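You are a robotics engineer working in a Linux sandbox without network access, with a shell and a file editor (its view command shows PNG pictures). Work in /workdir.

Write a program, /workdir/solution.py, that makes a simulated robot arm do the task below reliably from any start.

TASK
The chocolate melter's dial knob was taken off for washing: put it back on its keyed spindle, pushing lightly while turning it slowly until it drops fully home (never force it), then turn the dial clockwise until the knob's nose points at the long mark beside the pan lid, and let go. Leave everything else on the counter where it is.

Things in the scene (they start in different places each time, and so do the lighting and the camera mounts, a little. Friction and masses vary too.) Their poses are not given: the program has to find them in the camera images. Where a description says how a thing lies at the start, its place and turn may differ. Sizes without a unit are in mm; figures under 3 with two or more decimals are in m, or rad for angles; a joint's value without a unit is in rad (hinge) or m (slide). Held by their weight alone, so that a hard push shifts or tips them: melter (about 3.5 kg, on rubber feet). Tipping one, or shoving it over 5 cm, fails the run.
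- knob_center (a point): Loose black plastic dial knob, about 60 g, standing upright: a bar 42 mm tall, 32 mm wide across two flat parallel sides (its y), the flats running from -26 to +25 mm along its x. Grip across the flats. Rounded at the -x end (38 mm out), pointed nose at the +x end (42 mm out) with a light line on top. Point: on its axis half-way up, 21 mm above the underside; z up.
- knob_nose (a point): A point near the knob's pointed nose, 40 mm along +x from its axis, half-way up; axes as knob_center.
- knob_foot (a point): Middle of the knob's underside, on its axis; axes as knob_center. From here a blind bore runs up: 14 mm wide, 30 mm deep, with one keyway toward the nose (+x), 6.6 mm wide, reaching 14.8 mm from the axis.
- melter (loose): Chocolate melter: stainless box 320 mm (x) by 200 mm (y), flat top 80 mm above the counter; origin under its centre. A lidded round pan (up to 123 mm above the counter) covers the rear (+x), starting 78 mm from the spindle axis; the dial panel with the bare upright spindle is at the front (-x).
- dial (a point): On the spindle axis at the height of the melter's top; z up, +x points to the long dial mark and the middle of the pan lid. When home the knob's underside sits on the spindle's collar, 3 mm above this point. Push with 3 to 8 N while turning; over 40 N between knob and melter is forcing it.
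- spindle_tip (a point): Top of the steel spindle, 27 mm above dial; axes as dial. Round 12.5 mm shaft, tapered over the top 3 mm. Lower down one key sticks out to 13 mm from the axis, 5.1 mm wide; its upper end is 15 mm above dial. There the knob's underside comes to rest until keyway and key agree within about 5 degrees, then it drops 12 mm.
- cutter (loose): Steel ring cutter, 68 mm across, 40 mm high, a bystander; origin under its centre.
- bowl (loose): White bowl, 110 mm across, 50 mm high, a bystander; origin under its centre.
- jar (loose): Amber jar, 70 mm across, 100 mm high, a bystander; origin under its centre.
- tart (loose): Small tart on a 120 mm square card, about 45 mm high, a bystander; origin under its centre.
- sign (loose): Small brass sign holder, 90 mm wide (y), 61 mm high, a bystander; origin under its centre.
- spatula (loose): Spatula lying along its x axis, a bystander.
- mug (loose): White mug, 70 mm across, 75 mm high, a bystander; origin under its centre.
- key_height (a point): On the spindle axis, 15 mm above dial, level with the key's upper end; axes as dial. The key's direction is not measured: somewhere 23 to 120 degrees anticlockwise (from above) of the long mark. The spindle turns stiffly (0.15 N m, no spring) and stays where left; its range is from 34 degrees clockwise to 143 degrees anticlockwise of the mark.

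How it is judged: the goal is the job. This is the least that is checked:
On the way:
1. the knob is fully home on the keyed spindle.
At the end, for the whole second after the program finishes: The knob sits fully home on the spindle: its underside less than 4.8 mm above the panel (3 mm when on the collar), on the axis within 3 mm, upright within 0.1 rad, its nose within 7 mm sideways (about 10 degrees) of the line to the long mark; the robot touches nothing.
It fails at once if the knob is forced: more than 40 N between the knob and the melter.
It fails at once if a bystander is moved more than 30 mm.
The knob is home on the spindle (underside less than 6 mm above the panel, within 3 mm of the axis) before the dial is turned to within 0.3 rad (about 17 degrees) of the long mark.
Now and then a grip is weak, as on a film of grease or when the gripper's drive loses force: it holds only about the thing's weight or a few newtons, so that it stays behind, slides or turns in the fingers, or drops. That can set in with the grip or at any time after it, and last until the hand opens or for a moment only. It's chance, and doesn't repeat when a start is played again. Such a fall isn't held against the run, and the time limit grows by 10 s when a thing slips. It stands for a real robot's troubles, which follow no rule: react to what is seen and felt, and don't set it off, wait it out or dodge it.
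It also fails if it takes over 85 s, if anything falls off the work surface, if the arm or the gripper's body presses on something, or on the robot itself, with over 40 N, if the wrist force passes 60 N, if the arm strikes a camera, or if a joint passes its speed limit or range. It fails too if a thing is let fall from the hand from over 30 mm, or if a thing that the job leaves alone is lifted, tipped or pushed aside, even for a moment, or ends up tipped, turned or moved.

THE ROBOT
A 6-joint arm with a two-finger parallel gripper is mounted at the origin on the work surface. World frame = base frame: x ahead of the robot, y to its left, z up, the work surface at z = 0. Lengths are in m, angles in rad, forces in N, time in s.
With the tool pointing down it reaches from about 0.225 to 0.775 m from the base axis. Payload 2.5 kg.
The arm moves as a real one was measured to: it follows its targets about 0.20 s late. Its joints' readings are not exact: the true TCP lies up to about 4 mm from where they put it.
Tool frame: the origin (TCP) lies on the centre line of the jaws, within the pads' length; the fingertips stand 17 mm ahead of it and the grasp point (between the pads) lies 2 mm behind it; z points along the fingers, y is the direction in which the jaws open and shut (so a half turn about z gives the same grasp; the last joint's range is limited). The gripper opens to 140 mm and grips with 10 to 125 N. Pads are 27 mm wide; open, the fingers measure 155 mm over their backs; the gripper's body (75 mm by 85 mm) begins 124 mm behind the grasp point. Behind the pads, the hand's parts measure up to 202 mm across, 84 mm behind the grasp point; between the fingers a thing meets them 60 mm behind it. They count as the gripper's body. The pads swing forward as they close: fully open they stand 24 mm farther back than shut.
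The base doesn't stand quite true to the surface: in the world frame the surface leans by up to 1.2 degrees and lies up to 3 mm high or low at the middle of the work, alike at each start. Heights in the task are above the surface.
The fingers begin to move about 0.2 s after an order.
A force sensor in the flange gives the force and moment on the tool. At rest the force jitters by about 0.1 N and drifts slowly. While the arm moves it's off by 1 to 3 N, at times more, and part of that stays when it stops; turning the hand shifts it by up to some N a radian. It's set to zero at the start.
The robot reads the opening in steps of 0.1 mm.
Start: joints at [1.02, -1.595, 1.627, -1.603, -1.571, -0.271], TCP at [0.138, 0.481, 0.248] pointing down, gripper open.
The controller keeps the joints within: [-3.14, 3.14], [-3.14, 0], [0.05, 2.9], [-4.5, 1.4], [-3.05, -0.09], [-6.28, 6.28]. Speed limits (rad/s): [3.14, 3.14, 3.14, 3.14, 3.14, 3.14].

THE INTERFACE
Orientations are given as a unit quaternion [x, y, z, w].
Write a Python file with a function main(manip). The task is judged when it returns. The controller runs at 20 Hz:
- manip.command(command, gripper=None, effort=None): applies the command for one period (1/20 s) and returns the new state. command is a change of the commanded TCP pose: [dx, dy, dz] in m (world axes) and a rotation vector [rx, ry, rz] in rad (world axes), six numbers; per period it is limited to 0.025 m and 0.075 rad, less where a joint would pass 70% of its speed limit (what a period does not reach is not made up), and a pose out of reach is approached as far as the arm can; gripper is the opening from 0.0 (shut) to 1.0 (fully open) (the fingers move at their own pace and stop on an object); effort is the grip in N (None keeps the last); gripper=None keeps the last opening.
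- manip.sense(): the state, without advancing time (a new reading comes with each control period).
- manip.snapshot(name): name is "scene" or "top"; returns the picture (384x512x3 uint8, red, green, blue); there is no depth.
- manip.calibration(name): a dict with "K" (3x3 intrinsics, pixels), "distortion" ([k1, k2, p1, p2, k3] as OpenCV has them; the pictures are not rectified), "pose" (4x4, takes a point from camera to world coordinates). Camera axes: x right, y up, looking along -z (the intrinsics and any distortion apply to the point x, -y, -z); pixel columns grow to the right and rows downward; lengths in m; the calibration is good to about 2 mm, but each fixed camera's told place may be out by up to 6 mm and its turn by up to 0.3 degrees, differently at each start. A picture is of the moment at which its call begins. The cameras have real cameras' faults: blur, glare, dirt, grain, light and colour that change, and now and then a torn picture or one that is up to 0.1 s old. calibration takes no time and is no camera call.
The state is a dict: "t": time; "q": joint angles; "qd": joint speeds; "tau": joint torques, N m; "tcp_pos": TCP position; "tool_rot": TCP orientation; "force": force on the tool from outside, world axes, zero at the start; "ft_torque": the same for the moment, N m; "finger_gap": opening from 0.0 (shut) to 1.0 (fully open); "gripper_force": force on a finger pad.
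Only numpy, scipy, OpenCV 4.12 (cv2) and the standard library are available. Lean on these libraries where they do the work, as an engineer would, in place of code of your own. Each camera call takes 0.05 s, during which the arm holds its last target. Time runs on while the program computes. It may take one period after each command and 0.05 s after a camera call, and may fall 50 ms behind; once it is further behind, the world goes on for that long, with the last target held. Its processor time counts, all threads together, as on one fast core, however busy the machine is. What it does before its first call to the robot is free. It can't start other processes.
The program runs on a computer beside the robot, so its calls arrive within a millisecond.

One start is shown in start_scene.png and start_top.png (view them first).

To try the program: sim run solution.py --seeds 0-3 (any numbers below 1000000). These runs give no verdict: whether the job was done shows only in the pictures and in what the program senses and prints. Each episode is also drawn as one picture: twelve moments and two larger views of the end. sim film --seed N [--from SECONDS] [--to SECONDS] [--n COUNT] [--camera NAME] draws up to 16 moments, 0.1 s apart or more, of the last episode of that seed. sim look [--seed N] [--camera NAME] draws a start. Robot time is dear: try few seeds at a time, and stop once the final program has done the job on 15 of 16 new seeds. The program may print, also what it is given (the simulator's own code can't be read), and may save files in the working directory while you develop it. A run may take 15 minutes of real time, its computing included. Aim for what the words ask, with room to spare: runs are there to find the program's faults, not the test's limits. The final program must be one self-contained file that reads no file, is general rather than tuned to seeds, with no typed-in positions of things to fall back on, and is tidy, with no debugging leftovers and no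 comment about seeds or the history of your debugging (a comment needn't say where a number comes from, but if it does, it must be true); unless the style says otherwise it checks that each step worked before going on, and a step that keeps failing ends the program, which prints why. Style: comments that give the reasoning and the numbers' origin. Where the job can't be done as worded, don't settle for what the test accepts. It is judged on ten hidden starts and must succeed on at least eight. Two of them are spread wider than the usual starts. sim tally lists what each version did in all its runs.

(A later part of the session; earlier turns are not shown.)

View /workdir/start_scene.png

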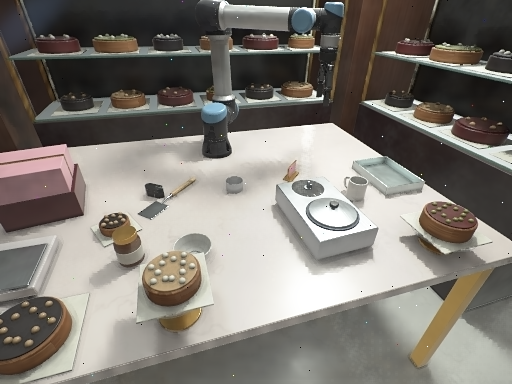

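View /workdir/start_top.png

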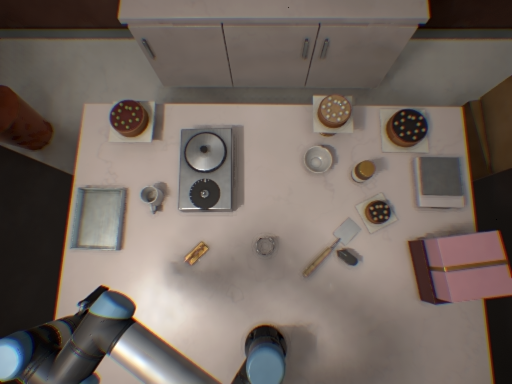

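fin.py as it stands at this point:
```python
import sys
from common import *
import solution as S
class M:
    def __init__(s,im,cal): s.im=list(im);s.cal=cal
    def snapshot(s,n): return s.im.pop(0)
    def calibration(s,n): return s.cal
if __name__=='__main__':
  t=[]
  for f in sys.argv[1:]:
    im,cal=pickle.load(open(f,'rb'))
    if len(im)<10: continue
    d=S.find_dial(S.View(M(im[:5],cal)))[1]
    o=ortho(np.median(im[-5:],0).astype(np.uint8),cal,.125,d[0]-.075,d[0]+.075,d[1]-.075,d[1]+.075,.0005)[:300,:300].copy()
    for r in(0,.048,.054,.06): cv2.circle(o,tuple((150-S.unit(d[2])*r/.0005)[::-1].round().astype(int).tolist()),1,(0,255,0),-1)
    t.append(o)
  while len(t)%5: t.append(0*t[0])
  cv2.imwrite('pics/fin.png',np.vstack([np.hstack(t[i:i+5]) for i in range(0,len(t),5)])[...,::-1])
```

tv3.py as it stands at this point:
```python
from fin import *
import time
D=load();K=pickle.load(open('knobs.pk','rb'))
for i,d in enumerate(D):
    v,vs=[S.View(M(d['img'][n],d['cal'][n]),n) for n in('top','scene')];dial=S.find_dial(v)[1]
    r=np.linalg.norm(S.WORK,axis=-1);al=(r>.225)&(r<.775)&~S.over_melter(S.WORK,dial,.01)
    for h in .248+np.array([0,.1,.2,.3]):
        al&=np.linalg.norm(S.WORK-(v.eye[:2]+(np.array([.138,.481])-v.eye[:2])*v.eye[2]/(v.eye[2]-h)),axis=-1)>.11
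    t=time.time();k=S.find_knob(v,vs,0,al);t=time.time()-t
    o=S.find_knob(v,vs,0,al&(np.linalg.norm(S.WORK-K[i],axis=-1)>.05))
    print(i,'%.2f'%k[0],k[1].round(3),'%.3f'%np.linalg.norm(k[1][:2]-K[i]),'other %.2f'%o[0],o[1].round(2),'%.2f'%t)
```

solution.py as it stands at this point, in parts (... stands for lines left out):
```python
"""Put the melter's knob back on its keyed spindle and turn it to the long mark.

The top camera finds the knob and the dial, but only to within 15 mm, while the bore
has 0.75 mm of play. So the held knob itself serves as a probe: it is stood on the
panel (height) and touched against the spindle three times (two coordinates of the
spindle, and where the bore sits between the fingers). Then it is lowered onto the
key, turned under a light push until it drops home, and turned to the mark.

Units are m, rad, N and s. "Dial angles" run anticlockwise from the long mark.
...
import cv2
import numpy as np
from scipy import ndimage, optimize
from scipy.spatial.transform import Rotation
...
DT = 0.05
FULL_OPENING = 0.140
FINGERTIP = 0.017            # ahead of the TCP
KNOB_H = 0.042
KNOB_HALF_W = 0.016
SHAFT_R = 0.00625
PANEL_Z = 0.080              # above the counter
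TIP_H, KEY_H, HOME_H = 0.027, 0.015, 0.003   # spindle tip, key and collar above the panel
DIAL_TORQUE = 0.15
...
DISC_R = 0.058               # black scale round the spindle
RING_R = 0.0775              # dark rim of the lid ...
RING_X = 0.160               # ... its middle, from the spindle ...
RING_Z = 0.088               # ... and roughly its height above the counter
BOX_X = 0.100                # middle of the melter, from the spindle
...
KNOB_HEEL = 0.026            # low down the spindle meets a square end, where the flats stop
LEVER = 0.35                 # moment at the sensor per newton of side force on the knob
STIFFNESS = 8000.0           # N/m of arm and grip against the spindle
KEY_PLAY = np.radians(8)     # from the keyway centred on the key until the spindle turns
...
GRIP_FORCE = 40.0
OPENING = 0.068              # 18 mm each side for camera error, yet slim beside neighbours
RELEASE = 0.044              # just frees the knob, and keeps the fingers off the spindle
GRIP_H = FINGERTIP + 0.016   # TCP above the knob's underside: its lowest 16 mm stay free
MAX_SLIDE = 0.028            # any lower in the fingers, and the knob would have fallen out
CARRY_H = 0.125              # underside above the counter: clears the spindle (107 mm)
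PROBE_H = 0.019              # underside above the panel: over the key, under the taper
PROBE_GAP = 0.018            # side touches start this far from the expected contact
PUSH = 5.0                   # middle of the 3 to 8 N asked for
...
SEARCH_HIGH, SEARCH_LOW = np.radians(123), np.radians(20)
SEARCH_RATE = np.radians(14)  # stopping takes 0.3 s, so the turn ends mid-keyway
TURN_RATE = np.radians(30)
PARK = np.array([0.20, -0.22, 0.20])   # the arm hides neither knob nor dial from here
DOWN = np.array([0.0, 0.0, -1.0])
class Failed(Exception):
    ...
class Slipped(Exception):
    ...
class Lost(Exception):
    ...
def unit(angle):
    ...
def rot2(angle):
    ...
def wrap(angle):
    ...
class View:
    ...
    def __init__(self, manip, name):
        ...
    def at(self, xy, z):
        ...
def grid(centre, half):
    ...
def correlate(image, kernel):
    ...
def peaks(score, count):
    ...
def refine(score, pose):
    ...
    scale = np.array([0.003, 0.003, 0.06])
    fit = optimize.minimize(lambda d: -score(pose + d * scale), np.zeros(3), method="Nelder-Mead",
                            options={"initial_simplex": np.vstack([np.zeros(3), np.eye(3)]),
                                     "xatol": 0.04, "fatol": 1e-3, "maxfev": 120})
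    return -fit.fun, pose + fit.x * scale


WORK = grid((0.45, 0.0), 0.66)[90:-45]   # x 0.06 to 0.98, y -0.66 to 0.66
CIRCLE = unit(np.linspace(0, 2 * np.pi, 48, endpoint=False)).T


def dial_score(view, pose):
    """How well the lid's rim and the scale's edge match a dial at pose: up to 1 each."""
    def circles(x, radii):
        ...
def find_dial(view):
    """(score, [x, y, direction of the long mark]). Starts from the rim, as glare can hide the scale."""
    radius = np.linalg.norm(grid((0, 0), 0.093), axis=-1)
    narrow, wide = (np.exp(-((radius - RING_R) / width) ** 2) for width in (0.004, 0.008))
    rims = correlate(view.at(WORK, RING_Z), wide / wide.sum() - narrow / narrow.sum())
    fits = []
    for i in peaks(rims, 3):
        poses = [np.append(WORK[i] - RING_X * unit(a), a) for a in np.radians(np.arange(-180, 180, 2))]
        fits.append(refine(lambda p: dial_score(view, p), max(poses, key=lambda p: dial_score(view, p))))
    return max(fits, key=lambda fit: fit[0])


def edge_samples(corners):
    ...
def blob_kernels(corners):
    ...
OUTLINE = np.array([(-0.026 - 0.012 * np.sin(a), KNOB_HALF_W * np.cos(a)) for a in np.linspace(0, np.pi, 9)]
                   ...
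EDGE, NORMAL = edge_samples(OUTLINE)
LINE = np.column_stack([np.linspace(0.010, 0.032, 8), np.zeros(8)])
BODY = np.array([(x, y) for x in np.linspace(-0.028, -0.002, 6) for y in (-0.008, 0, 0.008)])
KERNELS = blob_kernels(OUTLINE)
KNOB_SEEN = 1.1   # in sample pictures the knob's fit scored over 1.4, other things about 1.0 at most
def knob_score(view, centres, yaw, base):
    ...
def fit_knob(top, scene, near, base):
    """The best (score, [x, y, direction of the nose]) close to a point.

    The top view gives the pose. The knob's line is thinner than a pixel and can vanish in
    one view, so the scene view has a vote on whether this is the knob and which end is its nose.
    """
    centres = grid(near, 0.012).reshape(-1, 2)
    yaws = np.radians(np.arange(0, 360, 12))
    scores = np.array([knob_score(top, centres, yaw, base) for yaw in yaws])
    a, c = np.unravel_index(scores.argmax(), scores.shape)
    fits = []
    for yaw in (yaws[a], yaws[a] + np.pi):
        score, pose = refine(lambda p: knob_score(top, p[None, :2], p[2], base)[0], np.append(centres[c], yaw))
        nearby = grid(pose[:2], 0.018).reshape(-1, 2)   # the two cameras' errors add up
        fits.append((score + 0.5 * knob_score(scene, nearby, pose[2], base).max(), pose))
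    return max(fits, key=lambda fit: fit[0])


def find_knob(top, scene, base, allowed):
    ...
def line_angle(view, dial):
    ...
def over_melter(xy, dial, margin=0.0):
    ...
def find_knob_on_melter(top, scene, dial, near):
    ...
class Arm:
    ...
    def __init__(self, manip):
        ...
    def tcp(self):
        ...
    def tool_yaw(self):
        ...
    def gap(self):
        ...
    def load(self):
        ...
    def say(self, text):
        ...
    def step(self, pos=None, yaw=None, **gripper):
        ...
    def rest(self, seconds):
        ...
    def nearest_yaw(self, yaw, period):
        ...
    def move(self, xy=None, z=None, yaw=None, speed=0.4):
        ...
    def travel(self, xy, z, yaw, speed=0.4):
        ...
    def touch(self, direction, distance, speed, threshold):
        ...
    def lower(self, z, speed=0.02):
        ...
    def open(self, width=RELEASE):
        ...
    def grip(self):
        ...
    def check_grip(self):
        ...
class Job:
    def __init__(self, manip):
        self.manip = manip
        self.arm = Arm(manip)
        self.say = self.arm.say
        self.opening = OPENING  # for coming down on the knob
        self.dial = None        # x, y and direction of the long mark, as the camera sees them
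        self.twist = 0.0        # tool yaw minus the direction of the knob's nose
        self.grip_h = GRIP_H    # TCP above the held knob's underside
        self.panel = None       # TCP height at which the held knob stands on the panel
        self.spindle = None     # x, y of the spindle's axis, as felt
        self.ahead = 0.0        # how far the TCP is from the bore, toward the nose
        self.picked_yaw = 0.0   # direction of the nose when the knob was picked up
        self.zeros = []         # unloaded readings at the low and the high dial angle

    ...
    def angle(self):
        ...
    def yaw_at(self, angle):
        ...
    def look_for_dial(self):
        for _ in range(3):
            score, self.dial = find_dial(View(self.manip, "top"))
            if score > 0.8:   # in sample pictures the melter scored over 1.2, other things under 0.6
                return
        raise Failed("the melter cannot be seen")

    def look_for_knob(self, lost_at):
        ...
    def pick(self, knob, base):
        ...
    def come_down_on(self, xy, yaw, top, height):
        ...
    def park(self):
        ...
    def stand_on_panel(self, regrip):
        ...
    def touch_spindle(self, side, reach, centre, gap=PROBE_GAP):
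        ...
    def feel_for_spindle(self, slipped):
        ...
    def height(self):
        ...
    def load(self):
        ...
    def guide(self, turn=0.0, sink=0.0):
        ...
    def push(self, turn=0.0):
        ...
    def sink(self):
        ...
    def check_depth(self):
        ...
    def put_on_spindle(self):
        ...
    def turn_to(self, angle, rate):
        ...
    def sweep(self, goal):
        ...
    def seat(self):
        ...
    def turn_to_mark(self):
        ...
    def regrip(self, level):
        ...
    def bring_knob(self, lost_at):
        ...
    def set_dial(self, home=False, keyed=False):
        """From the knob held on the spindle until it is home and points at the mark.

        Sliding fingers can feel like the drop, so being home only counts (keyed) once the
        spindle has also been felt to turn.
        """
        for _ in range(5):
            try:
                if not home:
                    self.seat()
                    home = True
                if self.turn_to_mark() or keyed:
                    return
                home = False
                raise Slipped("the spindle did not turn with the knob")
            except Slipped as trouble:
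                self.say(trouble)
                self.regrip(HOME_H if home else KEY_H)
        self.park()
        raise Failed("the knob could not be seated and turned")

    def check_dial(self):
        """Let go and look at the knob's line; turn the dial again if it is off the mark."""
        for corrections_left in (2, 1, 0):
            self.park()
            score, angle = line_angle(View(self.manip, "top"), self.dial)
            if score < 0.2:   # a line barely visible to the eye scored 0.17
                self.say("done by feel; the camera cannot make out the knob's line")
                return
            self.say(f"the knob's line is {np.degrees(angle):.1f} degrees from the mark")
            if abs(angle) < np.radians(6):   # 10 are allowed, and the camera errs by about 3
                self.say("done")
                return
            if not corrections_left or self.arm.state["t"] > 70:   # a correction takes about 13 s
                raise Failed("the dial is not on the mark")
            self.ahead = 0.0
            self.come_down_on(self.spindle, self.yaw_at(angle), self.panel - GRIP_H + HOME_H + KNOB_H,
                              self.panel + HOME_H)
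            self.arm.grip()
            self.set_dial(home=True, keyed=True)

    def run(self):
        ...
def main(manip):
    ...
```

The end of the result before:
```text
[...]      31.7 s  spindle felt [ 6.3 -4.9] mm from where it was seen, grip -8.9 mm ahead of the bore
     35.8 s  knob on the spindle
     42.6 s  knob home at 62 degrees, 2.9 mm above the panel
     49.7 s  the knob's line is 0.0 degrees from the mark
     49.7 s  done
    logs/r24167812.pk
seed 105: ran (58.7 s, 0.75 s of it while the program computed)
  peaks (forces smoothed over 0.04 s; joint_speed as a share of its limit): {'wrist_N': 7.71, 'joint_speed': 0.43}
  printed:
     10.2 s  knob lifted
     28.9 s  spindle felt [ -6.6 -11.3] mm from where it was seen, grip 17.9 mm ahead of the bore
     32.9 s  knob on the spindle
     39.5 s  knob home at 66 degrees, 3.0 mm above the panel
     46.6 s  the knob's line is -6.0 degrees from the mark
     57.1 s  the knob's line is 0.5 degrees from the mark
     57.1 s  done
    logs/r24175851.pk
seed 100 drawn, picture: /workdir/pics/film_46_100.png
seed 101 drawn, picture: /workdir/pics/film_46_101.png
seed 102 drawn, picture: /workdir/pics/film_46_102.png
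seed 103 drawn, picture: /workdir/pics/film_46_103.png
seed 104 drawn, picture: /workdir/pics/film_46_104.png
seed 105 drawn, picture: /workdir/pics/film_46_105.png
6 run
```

```bash
cd /workdir; cat > tv5.py <<'E'
from fin import *
import os
np.set_printoptions(precision=1,suppress=True)
G={'24135508':(3.4,5.5,-4.5),'24135628':(.8,-2.9,5.6),'24134826':(-5.2,-7.4,7.3),'24136975':(-1.5,-12.1,-14.8),'24167812':(6.3,-4.9,-8.9),'24175851':(-6.6,-11.3,17.9),'23989383':(6.9,-2.7,-4.3),'24060357':(-.6,-6.2,-4.7),'23692952':(-1.4,-.3,-1.6),'23732275':(-7,-3.8,7.6)}
for k,g in G.items():
    f=[p for p in('logs/r%s.pki'%k,'old/r%s.pki'%k) if os.path.exists(p)][0]
    im,cal=pickle.load(open(f,'rb'))
    v,vs=[S.View(M([i for c,i in im if c==n][:5],cal[n]),n) for n in('top','scene')]
    d=S.find_dial(v)[1]
    c=S.grid(d[:2],.024).reshape(-1,2);p=max((np.append(x,d[2]) for x in c),key=lambda p:S.dial_score(vs,p))
    sc,ds=S.refine(lambda p:S.dial_score(vs,p),p)
    r=np.linalg.norm(S.WORK,axis=-1);kn=S.find_knob(v,vs,0,(r<.775)&(S.WORK[...,0]>.3)&~S.over_melter(S.WORK,d,.01))[1]
    c=S.grid(kn[:2],.03).reshape(-1,2);s=S.knob_score(vs,c,kn[2],0);ks=c[s.argmax()]
    felt=d[:2]+np.array(g[:2])/1e3;u=S.unit(kn[2])
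    print('dial err top',(d[:2]-felt)*1e3,'scene',(ds[:2]-felt)*1e3,'%.2f'%sc,'| knob',kn[:2]*1e3,'dir',u,'top',g[2],'scene %.1f'%(g[2]+(ks-kn[:2])@u*1e3),(ks-kn[:2])*1e3,'%.2f'%s.max())
E
python3 tv5.py
```

```text
dial err top [-3.4 -5.5] scene [-4.5 10. ] 1.31 | knob [ 392.1 -199.7] dir [0.1 1. ] top -4.5 scene 4.1 [-3.  9.] 0.94
dial err top [-0.8  2.9] scene [4.4 4. ] 1.28 | knob [ 627.3 -133.7] dir [-0.  1.] top 5.6 scene 5.4 [9. 0.] 1.04
dial err top [5.2 7.4] scene [-6.3  1.6] 1.12 | knob [ 410.8 -286.2] dir [ 1.  -0.2] top 7.3 scene 5.9 [-3. -6.] 1.31
dial err top [ 1.5 12.1] scene [ 3.5 -4.2] 0.66 | knob [ 523.8 -255.2] dir [-0.3 -1. ] top -14.8 scene 0.8 [  6. -18.] 0.85
dial err top [-6.3  4.9] scene [4.9 3.6] 1.09 | knob [ 593.2 -294.2] dir [-0.2 -1. ] top -8.9 scene -8.3 [15. -3.] 0.83
dial err top [ 6.6 11.3] scene [-12.8   2.1] 0.99 | knob [ 472.3 -253.1] dir [0.1 1. ] top 17.9 scene -1.7 [-15. -18.] 0.60
dial err top [-6.9  2.7] scene [-3.8 -1.4] 1.21 | knob [ 454.7 -203.8] dir [0.9 0.3] top -4.3 scene 6.0 [12. -3.] 0.79
dial err top [0.6 6.2] scene [10.  -1.3] 0.91 | knob [ 412.3 -289.3] dir [-0.9 -0.4] top -4.7 scene -17.4 [15. -3.] 1.24
dial err top [1.4 0.3] scene [14.8 -0.2] 0.99 | knob [ 525.3 -162.4] dir [-1. -0.] top -1.6 scene -19.6 [18.  0.] 1.26
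dial err top [7.  3.8] scene [-4.3  4.7] 1.37 | knob [ 471.1 -216.4] dir [ 1. -0.] top 7.6 scene 7.6 [0. 0.] 1.28
```

```bash
cd /workdir; python3 - <<'E'
s=open('solution.py').read()
def rep(a,b):
    global s
    assert s.count(a)==1,a
    s=s.replace(a,b)
def between(a,b,new):
    global s
    i=s.index(a);j=s.index(b,i);s=s[:i]+new+s[j:]
rep("WORK = grid(",'''def second_opinion(scene, pose, scores_at):
    """Check a pose from the top view in the scene view; returns (best score there, improved pose).

    The cameras err independently, by up to some 12 mm each, so their mean is better than
    either. That holds across the scene camera's line of sight only: it looks too flatly
    to judge distance.
    """
    points = grid(pose[:2], 0.024).reshape(-1, 2)
    scores = scores_at(points)
    if scores.max() < 0.6:   # hidden, or lost in glare
        return scores.max(), pose
    sight = pose[:2] - scene.eye[:2]
    across = unit(np.arctan2(sight[1], sight[0]) + np.pi / 2)
    return scores.max(), pose + np.append(across * ((points[scores.argmax()] - pose[:2]) @ across) / 2, 0)


WORK = grid(''')
between("        nearby = grid(pose","    return max(fits",'''        vote, pose = second_opinion(scene, pose, lambda points: knob_score(scene, points, pose[2], base))
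        fits.append((score + 0.5 * vote, pose))
''')
between("            score, self.dial = find_dial",'        raise Failed("the melter','''            score, pose = find_dial(View(self.manip, "top"))
            if score > 0.8:   # in sample pictures the melter scored over 1.2, other things under 0.6
                scene = View(self.manip, "scene")
                self.dial_in_top = pose
                _, self.dial = second_opinion(scene, pose, lambda points: np.array(
                    [dial_score(scene, np.append(point, pose[2])) for point in points]))
                return
''')
rep("as the camera sees them\n","as seen\n        self.dial_in_top = None  # the same by the top camera alone, for measuring in its pictures\n")
rep('"top"), self.dial)\n            if score < 0.2','"top"), self.dial_in_top)\n            if score < 0.2')
rep('''                    home = True
''','''                    home = True
                    if abs(self.ahead) > 0.010:   # near the flats' end the knob twists in the pads
                        self.regrip(HOME_H)
''')
rep("The top camera finds the knob and the dial, but only to within 15 mm, while the bore","The cameras find the knob and the dial, but only to about 10 mm, while the bore")
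open('solution.py','w').write(s)
E
python3 tv3.py; cat solution.py
```

```text
0 1.84 [ 0.463 -0.294  1.572] 0.010 other 0.68 [0.37 0.38 5.96] 0.47
1 1.61 [ 0.455 -0.205  0.343] 0.005 other 0.77 [ 0.5  -0.45  2.92] 0.49
2 2.08 [ 0.526 -0.146  5.894] 0.004 other 0.66 [ 0.35 -0.54  3.2 ] 0.46
3 1.66 [ 0.413 -0.292  3.541] 0.006 other 0.65 [ 0.43 -0.41  6.08] 0.46
4 1.78 [ 0.494 -0.325  4.673] 0.003 other 0.78 [ 0.36 -0.54  3.32] 0.47
5 1.67 [ 0.415 -0.277  4.633] 0.005 other 0.76 [ 0.35 -0.53  6.42] 0.47
6 1.55 [ 0.374 -0.316  5.536] 0.006 other 0.84 [ 0.44 -0.41  4.42] 0.47
7 1.93 [ 0.527 -0.075  0.334] 0.005 other 1.02 [ 0.49 -0.44  4.57] 0.47
8 1.71 [ 0.414 -0.215  1.302] 0.001 other 0.91 [ 0.35 -0.56  3.48] 0.47
9 2.08 [ 0.627 -0.121  0.137] 0.001 other 0.80 [ 0.36 -0.55  3.22] 0.48
10 2.05 [ 0.538 -0.194  6.069] 0.002 other 0.76 [ 0.36 -0.55  6.55] 0.47
11 2.04 [ 0.536 -0.191  6.032] 0.006 other 0.72 [ 0.36 -0.54  3.29] 0.47
12 1.98 [ 0.387 -0.206  5.305] 0.004 other 0.83 [0.41 0.28 6.06] 0.47
13 1.47 [ 0.505 -0.202 -0.027] 0.005 other 0.65 [ 0.28 -0.55  3.29] 0.47
14 1.89 [ 0.592 -0.249  0.031] 0.002 other 0.84 [ 0.35 -0.55  0.28] 0.46
15 1.99 [ 0.525 -0.162  3.185] 0.003 other 1.03 [ 0.5  -0.45  3.16] 0.47
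16 2.00 [ 0.471 -0.216 -0.052] 0.004 other 0.85 [ 0.37 -0.55  5.91] 0.46
17 1.87 [ 0.442 -0.363  3.882] 0.004 other 0.90 [0.38 0.34 6.  ] 0.48
"""Put the melter's knob back on its keyed spindle and turn it to the long mark.

The cameras find the knob and the dial, but only to about 10 mm, while the bore
has 0.75 mm of play. So the held knob itself serves as a probe: it is stood on the
panel (height) and touched against the spindle three times (two coordinates of the
spindle, and where the bore sits between the fingers). Then it is lowered onto the
key, turned under a light push until it drops home, and turned to the mark.

Units are m, rad, N and s. "Dial angles" run anticlockwise from the long mark.
"""
import cv2
import numpy as np
from scipy import ndimage, optimize
from scipy.spatial.transform import Rotation

# ---- From the task description ----
DT = 0.05
FULL_OPENING = 0.140
FINGERTIP = 0.017            # ahead of the TCP
KNOB_H = 0.042
KNOB_HALF_W = 0.016
SHAFT_R = 0.00625
PANEL_Z = 0.080              # above the counter
TIP_H, KEY_H, HOME_H = 0.027, 0.015, 0.003   # spindle tip, key and collar above the panel
DIAL_TORQUE = 0.15

# ---- Measured in rectified top pictures ----
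DISC_R = 0.058               # black scale round the spindle
RING_R = 0.0775              # dark rim of the lid ...
RING_X = 0.160               # ... its middle, from the spindle ...
RING_Z = 0.088               # ... and roughly its height above the counter
BOX_X = 0.100                # middle of the melter, from the spindle

# ---- Measured by touch ----
KNOB_HEEL = 0.026            # low down the spindle meets a square end, where the flats stop
LEVER = 0.35                 # moment at the sensor per newton of side force on the knob
STIFFNESS = 8000.0           # N/m of arm and grip against the spindle
KEY_PLAY = np.radians(8)     # from the keyway centred on the key until the spindle turns

# ---- Choices ----
GRIP_FORCE = 40.0
OPENING = 0.068              # 18 mm each side for camera error, yet slim beside neighbours
RELEASE = 0.044              # just frees the knob, and keeps the fingers off the spindle
GRIP_H = FINGERTIP + 0.016   # TCP above the knob's underside: its lowest 16 mm stay free
MAX_SLIDE = 0.028            # any lower in the fingers, and the knob would have fallen out
CARRY_H = 0.125              # underside above the counter: clears the spindle (107 mm)
PROBE_H = 0.019              # underside above the panel: over the key, under the taper
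PROBE_GAP = 0.018            # side touches start this far from the expected contact
PUSH = 5.0                   # middle of the 3 to 8 N asked for
# The key lies at 23 to 120 degrees and the keyway takes it within 5. Staying above
# 20 degrees, the search cannot drag the spindle near the mark before the knob is home.
SEARCH_HIGH, SEARCH_LOW = np.radians(123), np.radians(20)
SEARCH_RATE = np.radians(14)  # stopping takes 0.3 s, so the turn ends mid-keyway
TURN_RATE = np.radians(30)
PARK = np.array([0.20, -0.22, 0.20])   # the arm hides neither knob nor dial from here
DOWN = np.array([0.0, 0.0, -1.0])


class Failed(Exception):
    """The job cannot go on."""


class Slipped(Exception):
    """The knob is still between the fingers, but not where it was thought to be."""


class Lost(Exception):
    """The knob is not in the hand."""


def unit(angle):
    return np.array([np.cos(angle), np.sin(angle)])


def rot2(angle):
    c, s = np.cos(angle), np.sin(angle)
    return np.array([[c, -s], [s, c]])


def wrap(angle):
    return (angle + np.pi) % (2 * np.pi) - np.pi


# ---------------------------------------------------------------- seeing

class View:
    """A camera's picture, to be sampled at points of the world."""

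    def __init__(self, manip, name):
        # The median of five frames removes grain and a torn or stale frame.
        rgb = np.median([manip.snapshot(name) for _ in range(5)], axis=0).astype(np.float32)
        # On a log scale contrasts do not depend on how bright the light is.
        self.log = np.log(rgb @ np.float32([0.25, 0.6, 0.15]) + 10)
        cal = manip.calibration(name)
        self.K, self.distortion = np.asarray(cal["K"]), cal["distortion"]
        self.axes, self.eye = np.asarray(cal["pose"])[:3, :3], np.asarray(cal["pose"])[:3, 3]

    def at(self, xy, z):
        """Log brightness at the points xy (..., 2) at height z."""
        # Projected here because cv2.projectPoints also builds a Jacobian for every point.
        k1, k2, p1, p2, k3 = self.distortion
        p = (xy - self.eye[:2]) @ self.axes[:2] + (z - self.eye[2]) * self.axes[2]
        x, y = -p[..., 0] / p[..., 2], p[..., 1] / p[..., 2]
        r2 = x * x + y * y
        radial = 1 + r2 * (k1 + r2 * (k2 + r2 * k3))
        u = self.K[0, 0] * (x * radial + 2 * p1 * x * y + p2 * (r2 + 2 * x * x)) + self.K[0, 2]
        v = self.K[1, 1] * (y * radial + p1 * (r2 + 2 * y * y) + 2 * p2 * x * y) + self.K[1, 2]
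        return ndimage.map_coordinates(self.log, [v, u], order=1, mode="nearest")


def grid(centre, half):
    """A square of points 3 mm apart, which is about one pixel of the top camera."""
    n = round(half / 0.003)
    axis = np.arange(-n, n + 1) * 0.003
    return np.stack(np.meshgrid(axis + centre[0], axis + centre[1], indexing="ij"), -1)


def correlate(image, kernel):
    return cv2.filter2D(image, -1, kernel.astype(np.float32), borderType=cv2.BORDER_REPLICATE)


def peaks(score, count):
    """Indices of the highest local maxima."""
    index = np.argwhere((score == ndimage.maximum_filter(score, 9)) & np.isfinite(score))
    return [tuple(i) for i in index[np.argsort(-score[tuple(index.T)])[:count]]]


def refine(score, pose):
    """Climb from pose (x, y, yaw) to the best score nearby; returns (score, pose)."""
    scale = np.array([0.003, 0.003, 0.06])
    fit = optimize.minimize(lambda d: -score(pose + d * scale), np.zeros(3), method="Nelder-Mead",
                            options={"initial_simplex": np.vstack([np.zeros(3), np.eye(3)]),
                                     "xatol": 0.04, "fatol": 1e-3, "maxfev": 120})
    return -fit.fun, pose + fit.x * scale


def second_opinion(scene, pose, scores_at):
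    """Check a pose from the top view in the scene view; returns (best score there, improved pose).

    The cameras err independently, by up to some 12 mm each, so their mean is better than
    either. That holds across the scene camera's line of sight only: it looks too flatly
    to judge distance.
    """
    points = grid(pose[:2], 0.024).reshape(-1, 2)
    scores = scores_at(points)
    if scores.max() < 0.6:   # hidden, or lost in glare
        return scores.max(), pose
    sight = pose[:2] - scene.eye[:2]
    across = unit(np.arctan2(sight[1], sight[0]) + np.pi / 2)
    return scores.max(), pose + np.append(across * ((points[scores.argmax()] - pose[:2]) @ across) / 2, 0)


WORK = grid((0.45, 0.0), 0.66)[90:-45]   # x 0.06 to 0.98, y -0.66 to 0.66
CIRCLE = unit(np.linspace(0, 2 * np.pi, 48, endpoint=False)).T


def dial_score(view, pose):
    """How well the lid's rim and the scale's edge match a dial at pose: up to 1 each."""
    def circles(x, radii):
        return (np.multiply.outer(radii, CIRCLE) + [x, 0]) @ rot2(pose[2]).T + pose[:2]

    # tanh keeps a few strong edges (glints, shadows) from outvoting the rest.
    inner, rim, outer = view.at(circles(RING_X, RING_R + np.array([-0.007, 0, 0.007])), RING_Z)
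    disc, panel = view.at(circles(0, DISC_R + np.array([-0.003, 0.003])), PANEL_Z)
    return np.tanh((inner + outer - 2 * rim) / 0.8).mean() + np.tanh((panel - disc) / 0.4).mean()


def find_dial(view):
    """(score, [x, y, direction of the long mark]). Starts from the rim, as glare can hide the scale."""
    radius = np.linalg.norm(grid((0, 0), 0.093), axis=-1)
    narrow, wide = (np.exp(-((radius - RING_R) / width) ** 2) for width in (0.004, 0.008))
    rims = correlate(view.at(WORK, RING_Z), wide / wide.sum() - narrow / narrow.sum())
    fits = []
    for i in peaks(rims, 3):
        poses = [np.append(WORK[i] - RING_X * unit(a), a) for a in np.radians(np.arange(-180, 180, 2))]
        fits.append(refine(lambda p: dial_score(view, p), max(poses, key=lambda p: dial_score(view, p))))
    return max(fits, key=lambda fit: fit[0])


def edge_samples(corners):
    """Points about 4 mm apart on an anticlockwise polygon, and their outward normals."""
    points, normals = [], []
    for a, b in zip(corners, np.roll(corners, -1, 0)):
        length = np.linalg.norm(b - a)
        n = max(1, round(length / 0.004))
        points += [a + (b - a) * (i + 0.5) / n for i in range(n)]
        normals += [np.array([b[1] - a[1], a[0] - b[0]]) / length] * n
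    return np.array(points), np.array(normals)


def blob_kernels(corners):
    """Averaging masks for a polygon's inside and for a band round it, every 15 degrees."""
    outline = (corners * 1000).astype(np.float32)
    kernels = []
    for angle in np.radians(np.arange(0, 180, 15)):
        cells = grid((0, 0), 0.054) @ rot2(angle) * 1000
        depth = np.array([[cv2.pointPolygonTest(outline, tuple(p), True) for p in row] for row in cells])
        inside, around = depth > 0, (depth < -2) & (depth > -11)
        kernels.append((inside / inside.sum(), around / around.sum()))
    return kernels


# The knob from above: outline, the light line, and the plain part of its top.
OUTLINE = np.array([(-0.026 - 0.012 * np.sin(a), KNOB_HALF_W * np.cos(a)) for a in np.linspace(0, np.pi, 9)]
                   + [(0.025, -KNOB_HALF_W), (0.042, 0.0), (0.025, KNOB_HALF_W)])
EDGE, NORMAL = edge_samples(OUTLINE)
LINE = np.column_stack([np.linspace(0.010, 0.032, 8), np.zeros(8)])
BODY = np.array([(x, y) for x in np.linspace(-0.028, -0.002, 6) for y in (-0.008, 0, 0.008)])
KERNELS = blob_kernels(OUTLINE)
KNOB_SEEN = 1.1   # in sample pictures the knob's fit scored over 1.4, other things about 1.0 at most


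def knob_score(view, centres, yaw, base):
    """How well an upright knob standing at height base matches, for each of the centres."""
    turn = rot2(yaw).T
    edge, normal, line, across = EDGE @ turn, NORMAL @ turn, LINE @ turn, 0.006 * turn[1]
    # Where a side wall faces the camera, the dark patch ends at the wall's foot.
    sight = view.eye[:2] - centres.mean(0)
    foot = np.outer(normal @ sight > 0, sight * KNOB_H / (view.eye[2] - base))
    groups = [edge - 0.003 * normal, edge + foot + 0.003 * normal, line, line + across, line - across, BODY @ turn]
    values = view.at(centres[:, None] + np.vstack(groups), base + KNOB_H)
    inner, outer, line, left, right, body = np.split(values, np.cumsum([len(g) for g in groups])[:-1], axis=1)
    outline = np.tanh((outer - inner) / 0.4).mean(1)
    stripe = np.tanh((line - np.maximum(left, right)) / 0.2).mean(1)
    uneven = body.std(1) + np.abs(inner - body.mean(1, keepdims=True)).mean(1)
    return outline + 0.6 * stripe - 0.7 * uneven


def fit_knob(top, scene, near, base):
    """The best (score, [x, y, direction of the nose]) close to a point.

    The top view gives the pose. The knob's line is thinner than a pixel and can vanish in
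    one view, so the scene view has a vote on whether this is the knob and which end is its nose.
    """
    centres = grid(near, 0.012).reshape(-1, 2)
    yaws = np.radians(np.arange(0, 360, 12))
    scores = np.array([knob_score(top, centres, yaw, base) for yaw in yaws])
    a, c = np.unravel_index(scores.argmax(), scores.shape)
    fits = []
    for yaw in (yaws[a], yaws[a] + np.pi):
        score, pose = refine(lambda p: knob_score(top, p[None, :2], p[2], base)[0], np.append(centres[c], yaw))
        vote, pose = second_opinion(scene, pose, lambda points: knob_score(scene, points, pose[2], base))
        fits.append((score + 0.5 * vote, pose))
    return max(fits, key=lambda fit: fit[0])


def find_knob(top, scene, base, allowed):
    """Fit the knob to the ten most knob-like dark patches in the allowed part of WORK."""
    image = top.at(WORK, base + KNOB_H)
    darkness = np.full(image.shape, -np.inf)
    for inside, around in KERNELS:
        mean = correlate(image, inside)
        spread = np.sqrt(np.maximum(correlate(image * image, inside) - mean * mean, 0))
        darkness = np.maximum(darkness, correlate(image, around) - mean - 1.5 * spread)
    fits = [fit_knob(top, scene, WORK[i], base) for i in peaks(np.where(allowed, darkness, -np.inf), 10)]
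    return max(fits, key=lambda fit: fit[0])


def line_angle(view, dial):
    """(score, dial angle) of the knob's light line near the mark. Its outline is black on black."""
    angles = np.radians(np.arange(-30, 30.1, 0.5))
    turns = np.array([rot2(dial[2] + angle).T for angle in angles])
    line, left, right = (view.at(dial[:2] + (LINE + [0, y]) @ turns, PANEL_Z + HOME_H + KNOB_H)
                         for y in (0, 0.005, -0.005))
    # The root lets the whole line count, not just a glint on it.
    scores = np.sqrt(np.maximum(line - (left + right) / 2, 0)).mean(1)
    return scores.max(), angles[scores.argmax()]


def over_melter(xy, dial, margin=0.0):
    local = np.abs((xy - dial[:2]) @ rot2(dial[2]) - [BOX_X, 0])
    return (local[..., 0] < 0.160 + margin) & (local[..., 1] < 0.100 + margin)


def find_knob_on_melter(top, scene, dial, near):
    """Look for a knob that fell on the melter's top close to a point."""
    points = grid(near, 0.048)[::8, ::8].reshape(-1, 2)   # 24 mm apart, the span of one fit
    fits = [fit_knob(top, scene, point, PANEL_Z) for point in points if over_melter(point, dial)]
    return max(fits, key=lambda fit: fit[0], default=(0.0, None))


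# ---------------------------------------------------------------- moving and feeling

class Arm:
    """Moves the downward-pointing tool, and watches the grip in every period."""

    def __init__(self, manip):
        self.manip = manip
        self.state = manip.sense()
        self.pos = self.tcp          # commanded position and yaw
< truncated lines 309-510 >
...b[2]
        # On the melter a finger may come down over the spindle, so there the grip is a high one.
        self.grip_h = FINGERTIP + TIP_H + 0.005 if base else GRIP_H
        height = base + self.grip_h
        self.come_down_on(knob[:2], yaw, base + KNOB_H, height)
        for _ in range(4):
            arm.grip()
            arm.move(z=height + 0.005)   # a trial lift, from which a fall does no harm
            arm.rest(0.2)
            if arm.grip_is_firm:
                arm.move(z=CARRY_H + self.grip_h, speed=0.2)
            if arm.grip_is_firm:
                self.say("knob lifted")
                return
            self.say("the grip gave way on lifting: putting the knob back")
            arm.move(z=min(arm.pos[2], height + MAX_SLIDE))
            arm.rest(0.3)
            arm.lower(height, 0.015)
            arm.open()
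            arm.move(z=height)
        raise Failed("the gripper does not hold")

    def come_down_on(self, xy, yaw, top, height):
        """Bring the open fingers down to either side of a knob whose top is at top."""
        arm = self.arm
        arm.step(gripper=self.opening / FULL_OPENING)
        arm.travel(xy, max(CARRY_H + GRIP_H, top + FINGERTIP + 0.030), yaw)
        arm.move(z=top + FINGERTIP + 0.008)
        arm.rest(0.3)
        if not arm.lower(height):
            self.opening += 0.016   # most likely the knob's top: allow for more camera error
            raise Lost("a finger met something on the way down to the knob")

    def park(self):
        self.arm.open(max(RELEASE, self.arm.gap))
        self.arm.move(z=PARK[2])
        self.arm.move(PARK[:2])
        self.arm.rest(0.2)

    # ---- finding the spindle by touch

    def stand_on_panel(self, regrip):
        """Stand the knob beside the spindle, which gives the panel's height.

        If it has moved in the fingers, letting go here stands it upright for a new grip.
        Says whether that was done.
        """
        arm = self.arm
        angle = SEARCH_HIGH - np.pi / 2
        yaw = arm.nearest_yaw(self.yaw_at(angle), 2 * np.pi)
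        self.twist = yaw - self.dial[2] - angle
        expected = PANEL_Z + self.grip_h
        arm.move(z=CARRY_H + self.grip_h)
        # 55 mm out, the near finger clears the spindle by more than the camera's error.
        # The pace is gentle so that a knob that falls on the way is less apt to tumble.
        arm.travel(self.dial[:2] + 0.055 * unit(self.dial[2] + angle - np.pi / 2), arm.pos[2], yaw, 0.25)
        arm.move(z=expected + MAX_SLIDE)
        arm.rest(0.3)
        contact, peak = None, 0.0
        if arm.lower(expected + 0.008, 0.015):
            contact, peak = arm.touch(DOWN, 0.015, 0.007, 2.5)
        if regrip or self.grip_h != GRIP_H or peak < 4.0 or not arm.grip_is_firm:
            self.say("gripping the knob afresh on the panel")
            arm.open()
            self.grip_h = GRIP_H
            arm.move(z=PANEL_Z + GRIP_H)
            arm.rest(0.2)
            arm.grip()
            self.panel = arm.tcp[2] + 3.0 / STIFFNESS   # closing, the pads press down with about 3 N
            return True
        self.panel = contact[2]
        return False

    def touch_spindle(self, side, reach, centre, gap=PROBE_GAP):
        """Touch the spindle from the direction side, with a face that is reach from the bore.

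        centre is the best guess of where the TCP is with the bore on the spindle; returns
        that guess corrected along side. Ends with the knob above the spindle's tip.
        """
        arm = self.arm
        inward = np.append(-side, 0)
        arm.move(centre + side * (reach + SHAFT_R + gap))
        arm.rest(0.25)
        arm.check_grip()
        if arm.pos[2] > self.panel + PROBE_H and not arm.lower(self.panel + PROBE_H):
            raise Slipped("the knob came down on the spindle instead of beside it")
        contact, peak = arm.touch(inward, 2 * gap + 0.005, 0.010, 1.3)
        arm.check_grip()
        if peak < 2.5:
            raise Slipped("the knob met no firm resistance at the spindle")
        # A knob that has slid down in the fingers would ram the tip: start across it slowly.
        arm.move(contact[:2] + 0.001 * side, self.panel + TIP_H + 0.004)
        arm.rest(0.25)
        if arm.touch(inward, 0.005, 0.020, 1.3)[0] is not None:
            raise Slipped("the knob hangs too low to pass over the spindle")
        arm.check_grip()
        return centre + side * ((contact[:2] - centre) @ side - reach - SHAFT_R)

    def feel_for_spindle(self, slipped):
        """Find the spindle's place, and the bore's place in the hand.

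        The fingers centre the knob across its flats, so a flat touched at two yaws a quarter
        turn apart gives the spindle. Both touches come from sides where the key cannot be.
        """
        arm = self.arm
        nose, left = unit(self.dial[2] + SEARCH_HIGH), unit(self.dial[2] + SEARCH_HIGH + np.pi / 2)
        arm.move(z=self.panel + PROBE_H)
        spindle = self.touch_spindle(-nose, KNOB_HALF_W, self.dial[:2])
        self.zeros = [arm.load]
        arm.move(spindle + left * (KNOB_HALF_W + SHAFT_R + PROBE_GAP), yaw=self.yaw_at(SEARCH_HIGH))
        self.spindle = self.touch_spindle(left, KNOB_HALF_W, spindle)
        # The camera's error at the dial was much the same at the knob; a slip adds to it.
        guess = self.spindle + nose * ((self.dial[:2] - self.spindle) @ unit(self.picked_yaw))
        centre = self.touch_spindle(nose, KNOB_HEEL, guess, 0.022 if slipped else 0.012)
        self.ahead = (centre - self.spindle) @ nose
        self.say(f"spindle felt {np.round((self.spindle - self.dial[:2]) * 1000, 1)} mm from where it was seen, "
                 f"grip {self.ahead * 1000:.1f} mm ahead of the bore")

    # ---- on the spindle

    @property
    def height(self):
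        """The knob's underside above the panel, if it has not slid in the fingers."""
        return self.arm.tcp[2] - self.panel

    @property
    def load(self):
        """The load less the sensor's offset, with the moment taken about the spindle.

        The offset of the moments changes with the tool's yaw. Interpolating it is good enough
        for side forces; the dial's small torque is only ever judged by how it changes.
        """
        low, high = self.zeros
        zero = high + (low - high) * (SEARCH_HIGH - self.angle) / (np.pi / 2)
        zero[2] = high[2]
        load = self.arm.load - zero
        load[3] += self.ahead * unit(self.dial[2] + self.angle + np.pi / 2) @ load[:2]
        return load

    def guide(self, turn=0.0, sink=0.0):
        """One period of turning about the spindle and sinking, yielding to side forces over 1.2 N."""
        side = self.load[:2]
        self.spindle = self.spindle + np.clip(0.1 * (side - np.clip(side, -1.2, 1.2)) / STIFFNESS, -1e-4, 1e-4)
        angle = self.angle + turn
        xy = self.spindle + self.ahead * unit(self.dial[2] + angle)
        self.arm.step(np.append(xy, self.arm.pos[2] - sink), self.yaw_at(angle))
        self.arm.check_grip()
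        if np.linalg.norm(self.load[:3]) > 20 or abs(self.load[3]) > 5 * DIAL_TORQUE:
            raise Slipped("the knob binds on the spindle")

    def push(self, turn=0.0):
        """One period of holding the push; a higher gain would ring with the arm's 0.2 s lag."""
        self.guide(turn, 0.12 * (PUSH - self.load[2]) / STIFFNESS)

    def sink(self):
        """Lower the knob at 6 mm/s until it bears the push; returns its height then."""
        for _ in range(8):
            if self.load[2] < 2.5:
                while self.load[2] < 2.5:
                    self.guide(sink=0.006 * DT)
                    self.check_depth()
                # The target runs over 1 mm ahead of the arm: take it back to what gives the push.
                self.guide(sink=self.arm.pos[2] - self.arm.tcp[2] + PUSH / STIFFNESS)
            before = self.height
            for _ in range(8):
                self.push()
            self.check_depth()
            if self.load[2] > PUSH - 1.5 and before - self.height < 0.0004:
                return self.height
        raise Slipped("the knob does not come to a firm stop")

    def check_depth(self):
        if self.height < HOME_H - 0.0025:
            raise Slipped("the hand went on down past the collar's height")

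    def put_on_spindle(self):
        arm = self.arm
        arm.move(self.spindle + self.ahead * unit(self.dial[2] + self.angle), self.panel + TIP_H + 0.003)
        self.zeros.append(arm.rest(0.5))
        try:
            if self.sink() > KEY_H + 0.003:
                raise Slipped("the knob stopped short of the key")
        except Slipped as trouble:
            if self.height > TIP_H - 0.007:   # not far enough on to stay there by itself
                raise
            self.say(trouble)
            self.regrip(KEY_H)
        self.say("knob on the spindle")

    def turn_to(self, angle, rate):
        """Turn and come to rest; returns the torque then."""
        while abs(angle - self.angle) > 1e-6:
            self.guide(np.clip(angle - self.angle, -rate * DT, rate * DT))
        torques = []
        for _ in range(8):
            self.guide()
            torques.append(self.load[3])
        return np.mean(torques[-4:])

    def sweep(self, goal):
        """Turn toward goal under the push until the knob gives way; says whether it did."""
        way, level = np.sign(goal - self.angle), self.height
        torques = [-way * self.load[3]] * 24
        for _ in range(int(abs(goal - self.angle) / (SEARCH_RATE * DT)) + 6):
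            self.push(np.clip(goal - self.angle, -SEARCH_RATE * DT, SEARCH_RATE * DT))
            if self.load[2] < 2.0 or self.height < level - 0.0006:
                return True
            torques.append(-way * self.load[3])
            if min(torques[-3:]) - np.median(torques[-24:-14]) > 0.6 * DIAL_TORQUE:
                self.say("the spindle turns, so the key is in: letting the knob fall home")
                self.turn_to(self.angle - way * KEY_PLAY, SEARCH_RATE)
                self.regrip(HOME_H)
                return True
        return False

    def seat(self):
        """Turn the knob under the push until it has dropped home."""
        # From the low end the search runs back up, a little past where it began.
        goal = SEARCH_LOW if self.angle > SEARCH_LOW + 0.02 else SEARCH_HIGH + 0.1
        level = self.height if self.load[2] > PUSH - 1.5 else self.sink()
        while level > HOME_H + 0.0018:
            if level < KEY_H - 0.003:
                raise Slipped(f"the knob stopped {level * 1000:.0f} mm above the panel, short of home")
            if not self.sweep(goal):
                raise Slipped("no keyway was found")
            level = self.sink()
        self.say(f"knob home at {np.degrees(self.angle):.0f} degrees, {level * 1000:.1f} mm above the panel")

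    def turn_to_mark(self):
        """Turn the nose to the mark; says whether the spindle was felt to turn with it.

        Let go while it bears on the key, the knob springs back across the key's play. So the
        turn goes past the mark by that play and returns, leaving the key free in the keyway.
        """
        self.guide(sink=-PUSH / STIFFNESS)
        loaded = self.turn_to(-KEY_PLAY, TURN_RATE)
        return loaded - self.turn_to(0.0, SEARCH_RATE) > 0.5 * DIAL_TORQUE

    def regrip(self, level):
        """Let go, so that the knob settles on the spindle, and grip it on its axis as if at level."""
        self.arm.open(OPENING)
        self.ahead = 0.0
        self.arm.move(self.spindle, self.panel + level)
        self.zeros[1][2] = self.arm.rest(0.35)[2] - 0.6   # the knob's weight will hang on the hand
        self.arm.grip()

    # ---- the steps, with their retries

    def bring_knob(self, lost_at):
        """From wherever the knob stands until it is on the spindle."""
        self.pick(*self.look_for_knob(lost_at))
        for attempt in range(3):
            try:
                self.feel_for_spindle(self.stand_on_panel(regrip=attempt > 0))
                self.put_on_spindle()
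                return
            except Slipped as trouble:
                self.say(trouble)
        raise Failed("the knob does not go onto the spindle")

    def set_dial(self, home=False, keyed=False):
        """From the knob held on the spindle until it is home and points at the mark.

        Sliding fingers can feel like the drop, so being home only counts (keyed) once the
        spindle has also been felt to turn.
        """
        for _ in range(5):
            try:
                if not home:
                    self.seat()
                    home = True
                    if abs(self.ahead) > 0.010:   # near the flats' end the knob twists in the pads
                        self.regrip(HOME_H)
                if self.turn_to_mark() or keyed:
                    return
                home = False
                raise Slipped("the spindle did not turn with the knob")
            except Slipped as trouble:
                self.say(trouble)
                self.regrip(HOME_H if home else KEY_H)
        self.park()
        raise Failed("the knob could not be seated and turned")

    def check_dial(self):
        """Let go and look at the knob's line; turn the dial again if it is off the mark."""
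        for corrections_left in (2, 1, 0):
            self.park()
            score, angle = line_angle(View(self.manip, "top"), self.dial_in_top)
            if score < 0.2:   # a line barely visible to the eye scored 0.17
                self.say("done by feel; the camera cannot make out the knob's line")
                return
            self.say(f"the knob's line is {np.degrees(angle):.1f} degrees from the mark")
            if abs(angle) < np.radians(6):   # 10 are allowed, and the camera errs by about 3
                self.say("done")
                return
            if not corrections_left or self.arm.state["t"] > 70:   # a correction takes about 13 s
                raise Failed("the dial is not on the mark")
            self.ahead = 0.0
            self.come_down_on(self.spindle, self.yaw_at(angle), self.panel - GRIP_H + HOME_H + KNOB_H,
                              self.panel + HOME_H)
            self.arm.grip()
            self.set_dial(home=True, keyed=True)

    def run(self):
        self.look_for_dial()
        lost_at = None
        for _ in range(4):
            try:
                self.bring_knob(lost_at)
                self.set_dial()
                break
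            except Lost as trouble:
                self.say(trouble)
                lost_at = np.append(self.arm.tcp[:2], self.arm.yaw - self.twist)
                self.park()
        else:
            raise Failed("the knob keeps getting lost")
        self.check_dial()


def main(manip):
    job = Job(manip)
    try:
        job.run()
    except (Failed, Lost) as reason:
        job.say(f"stopped: {reason}")
```

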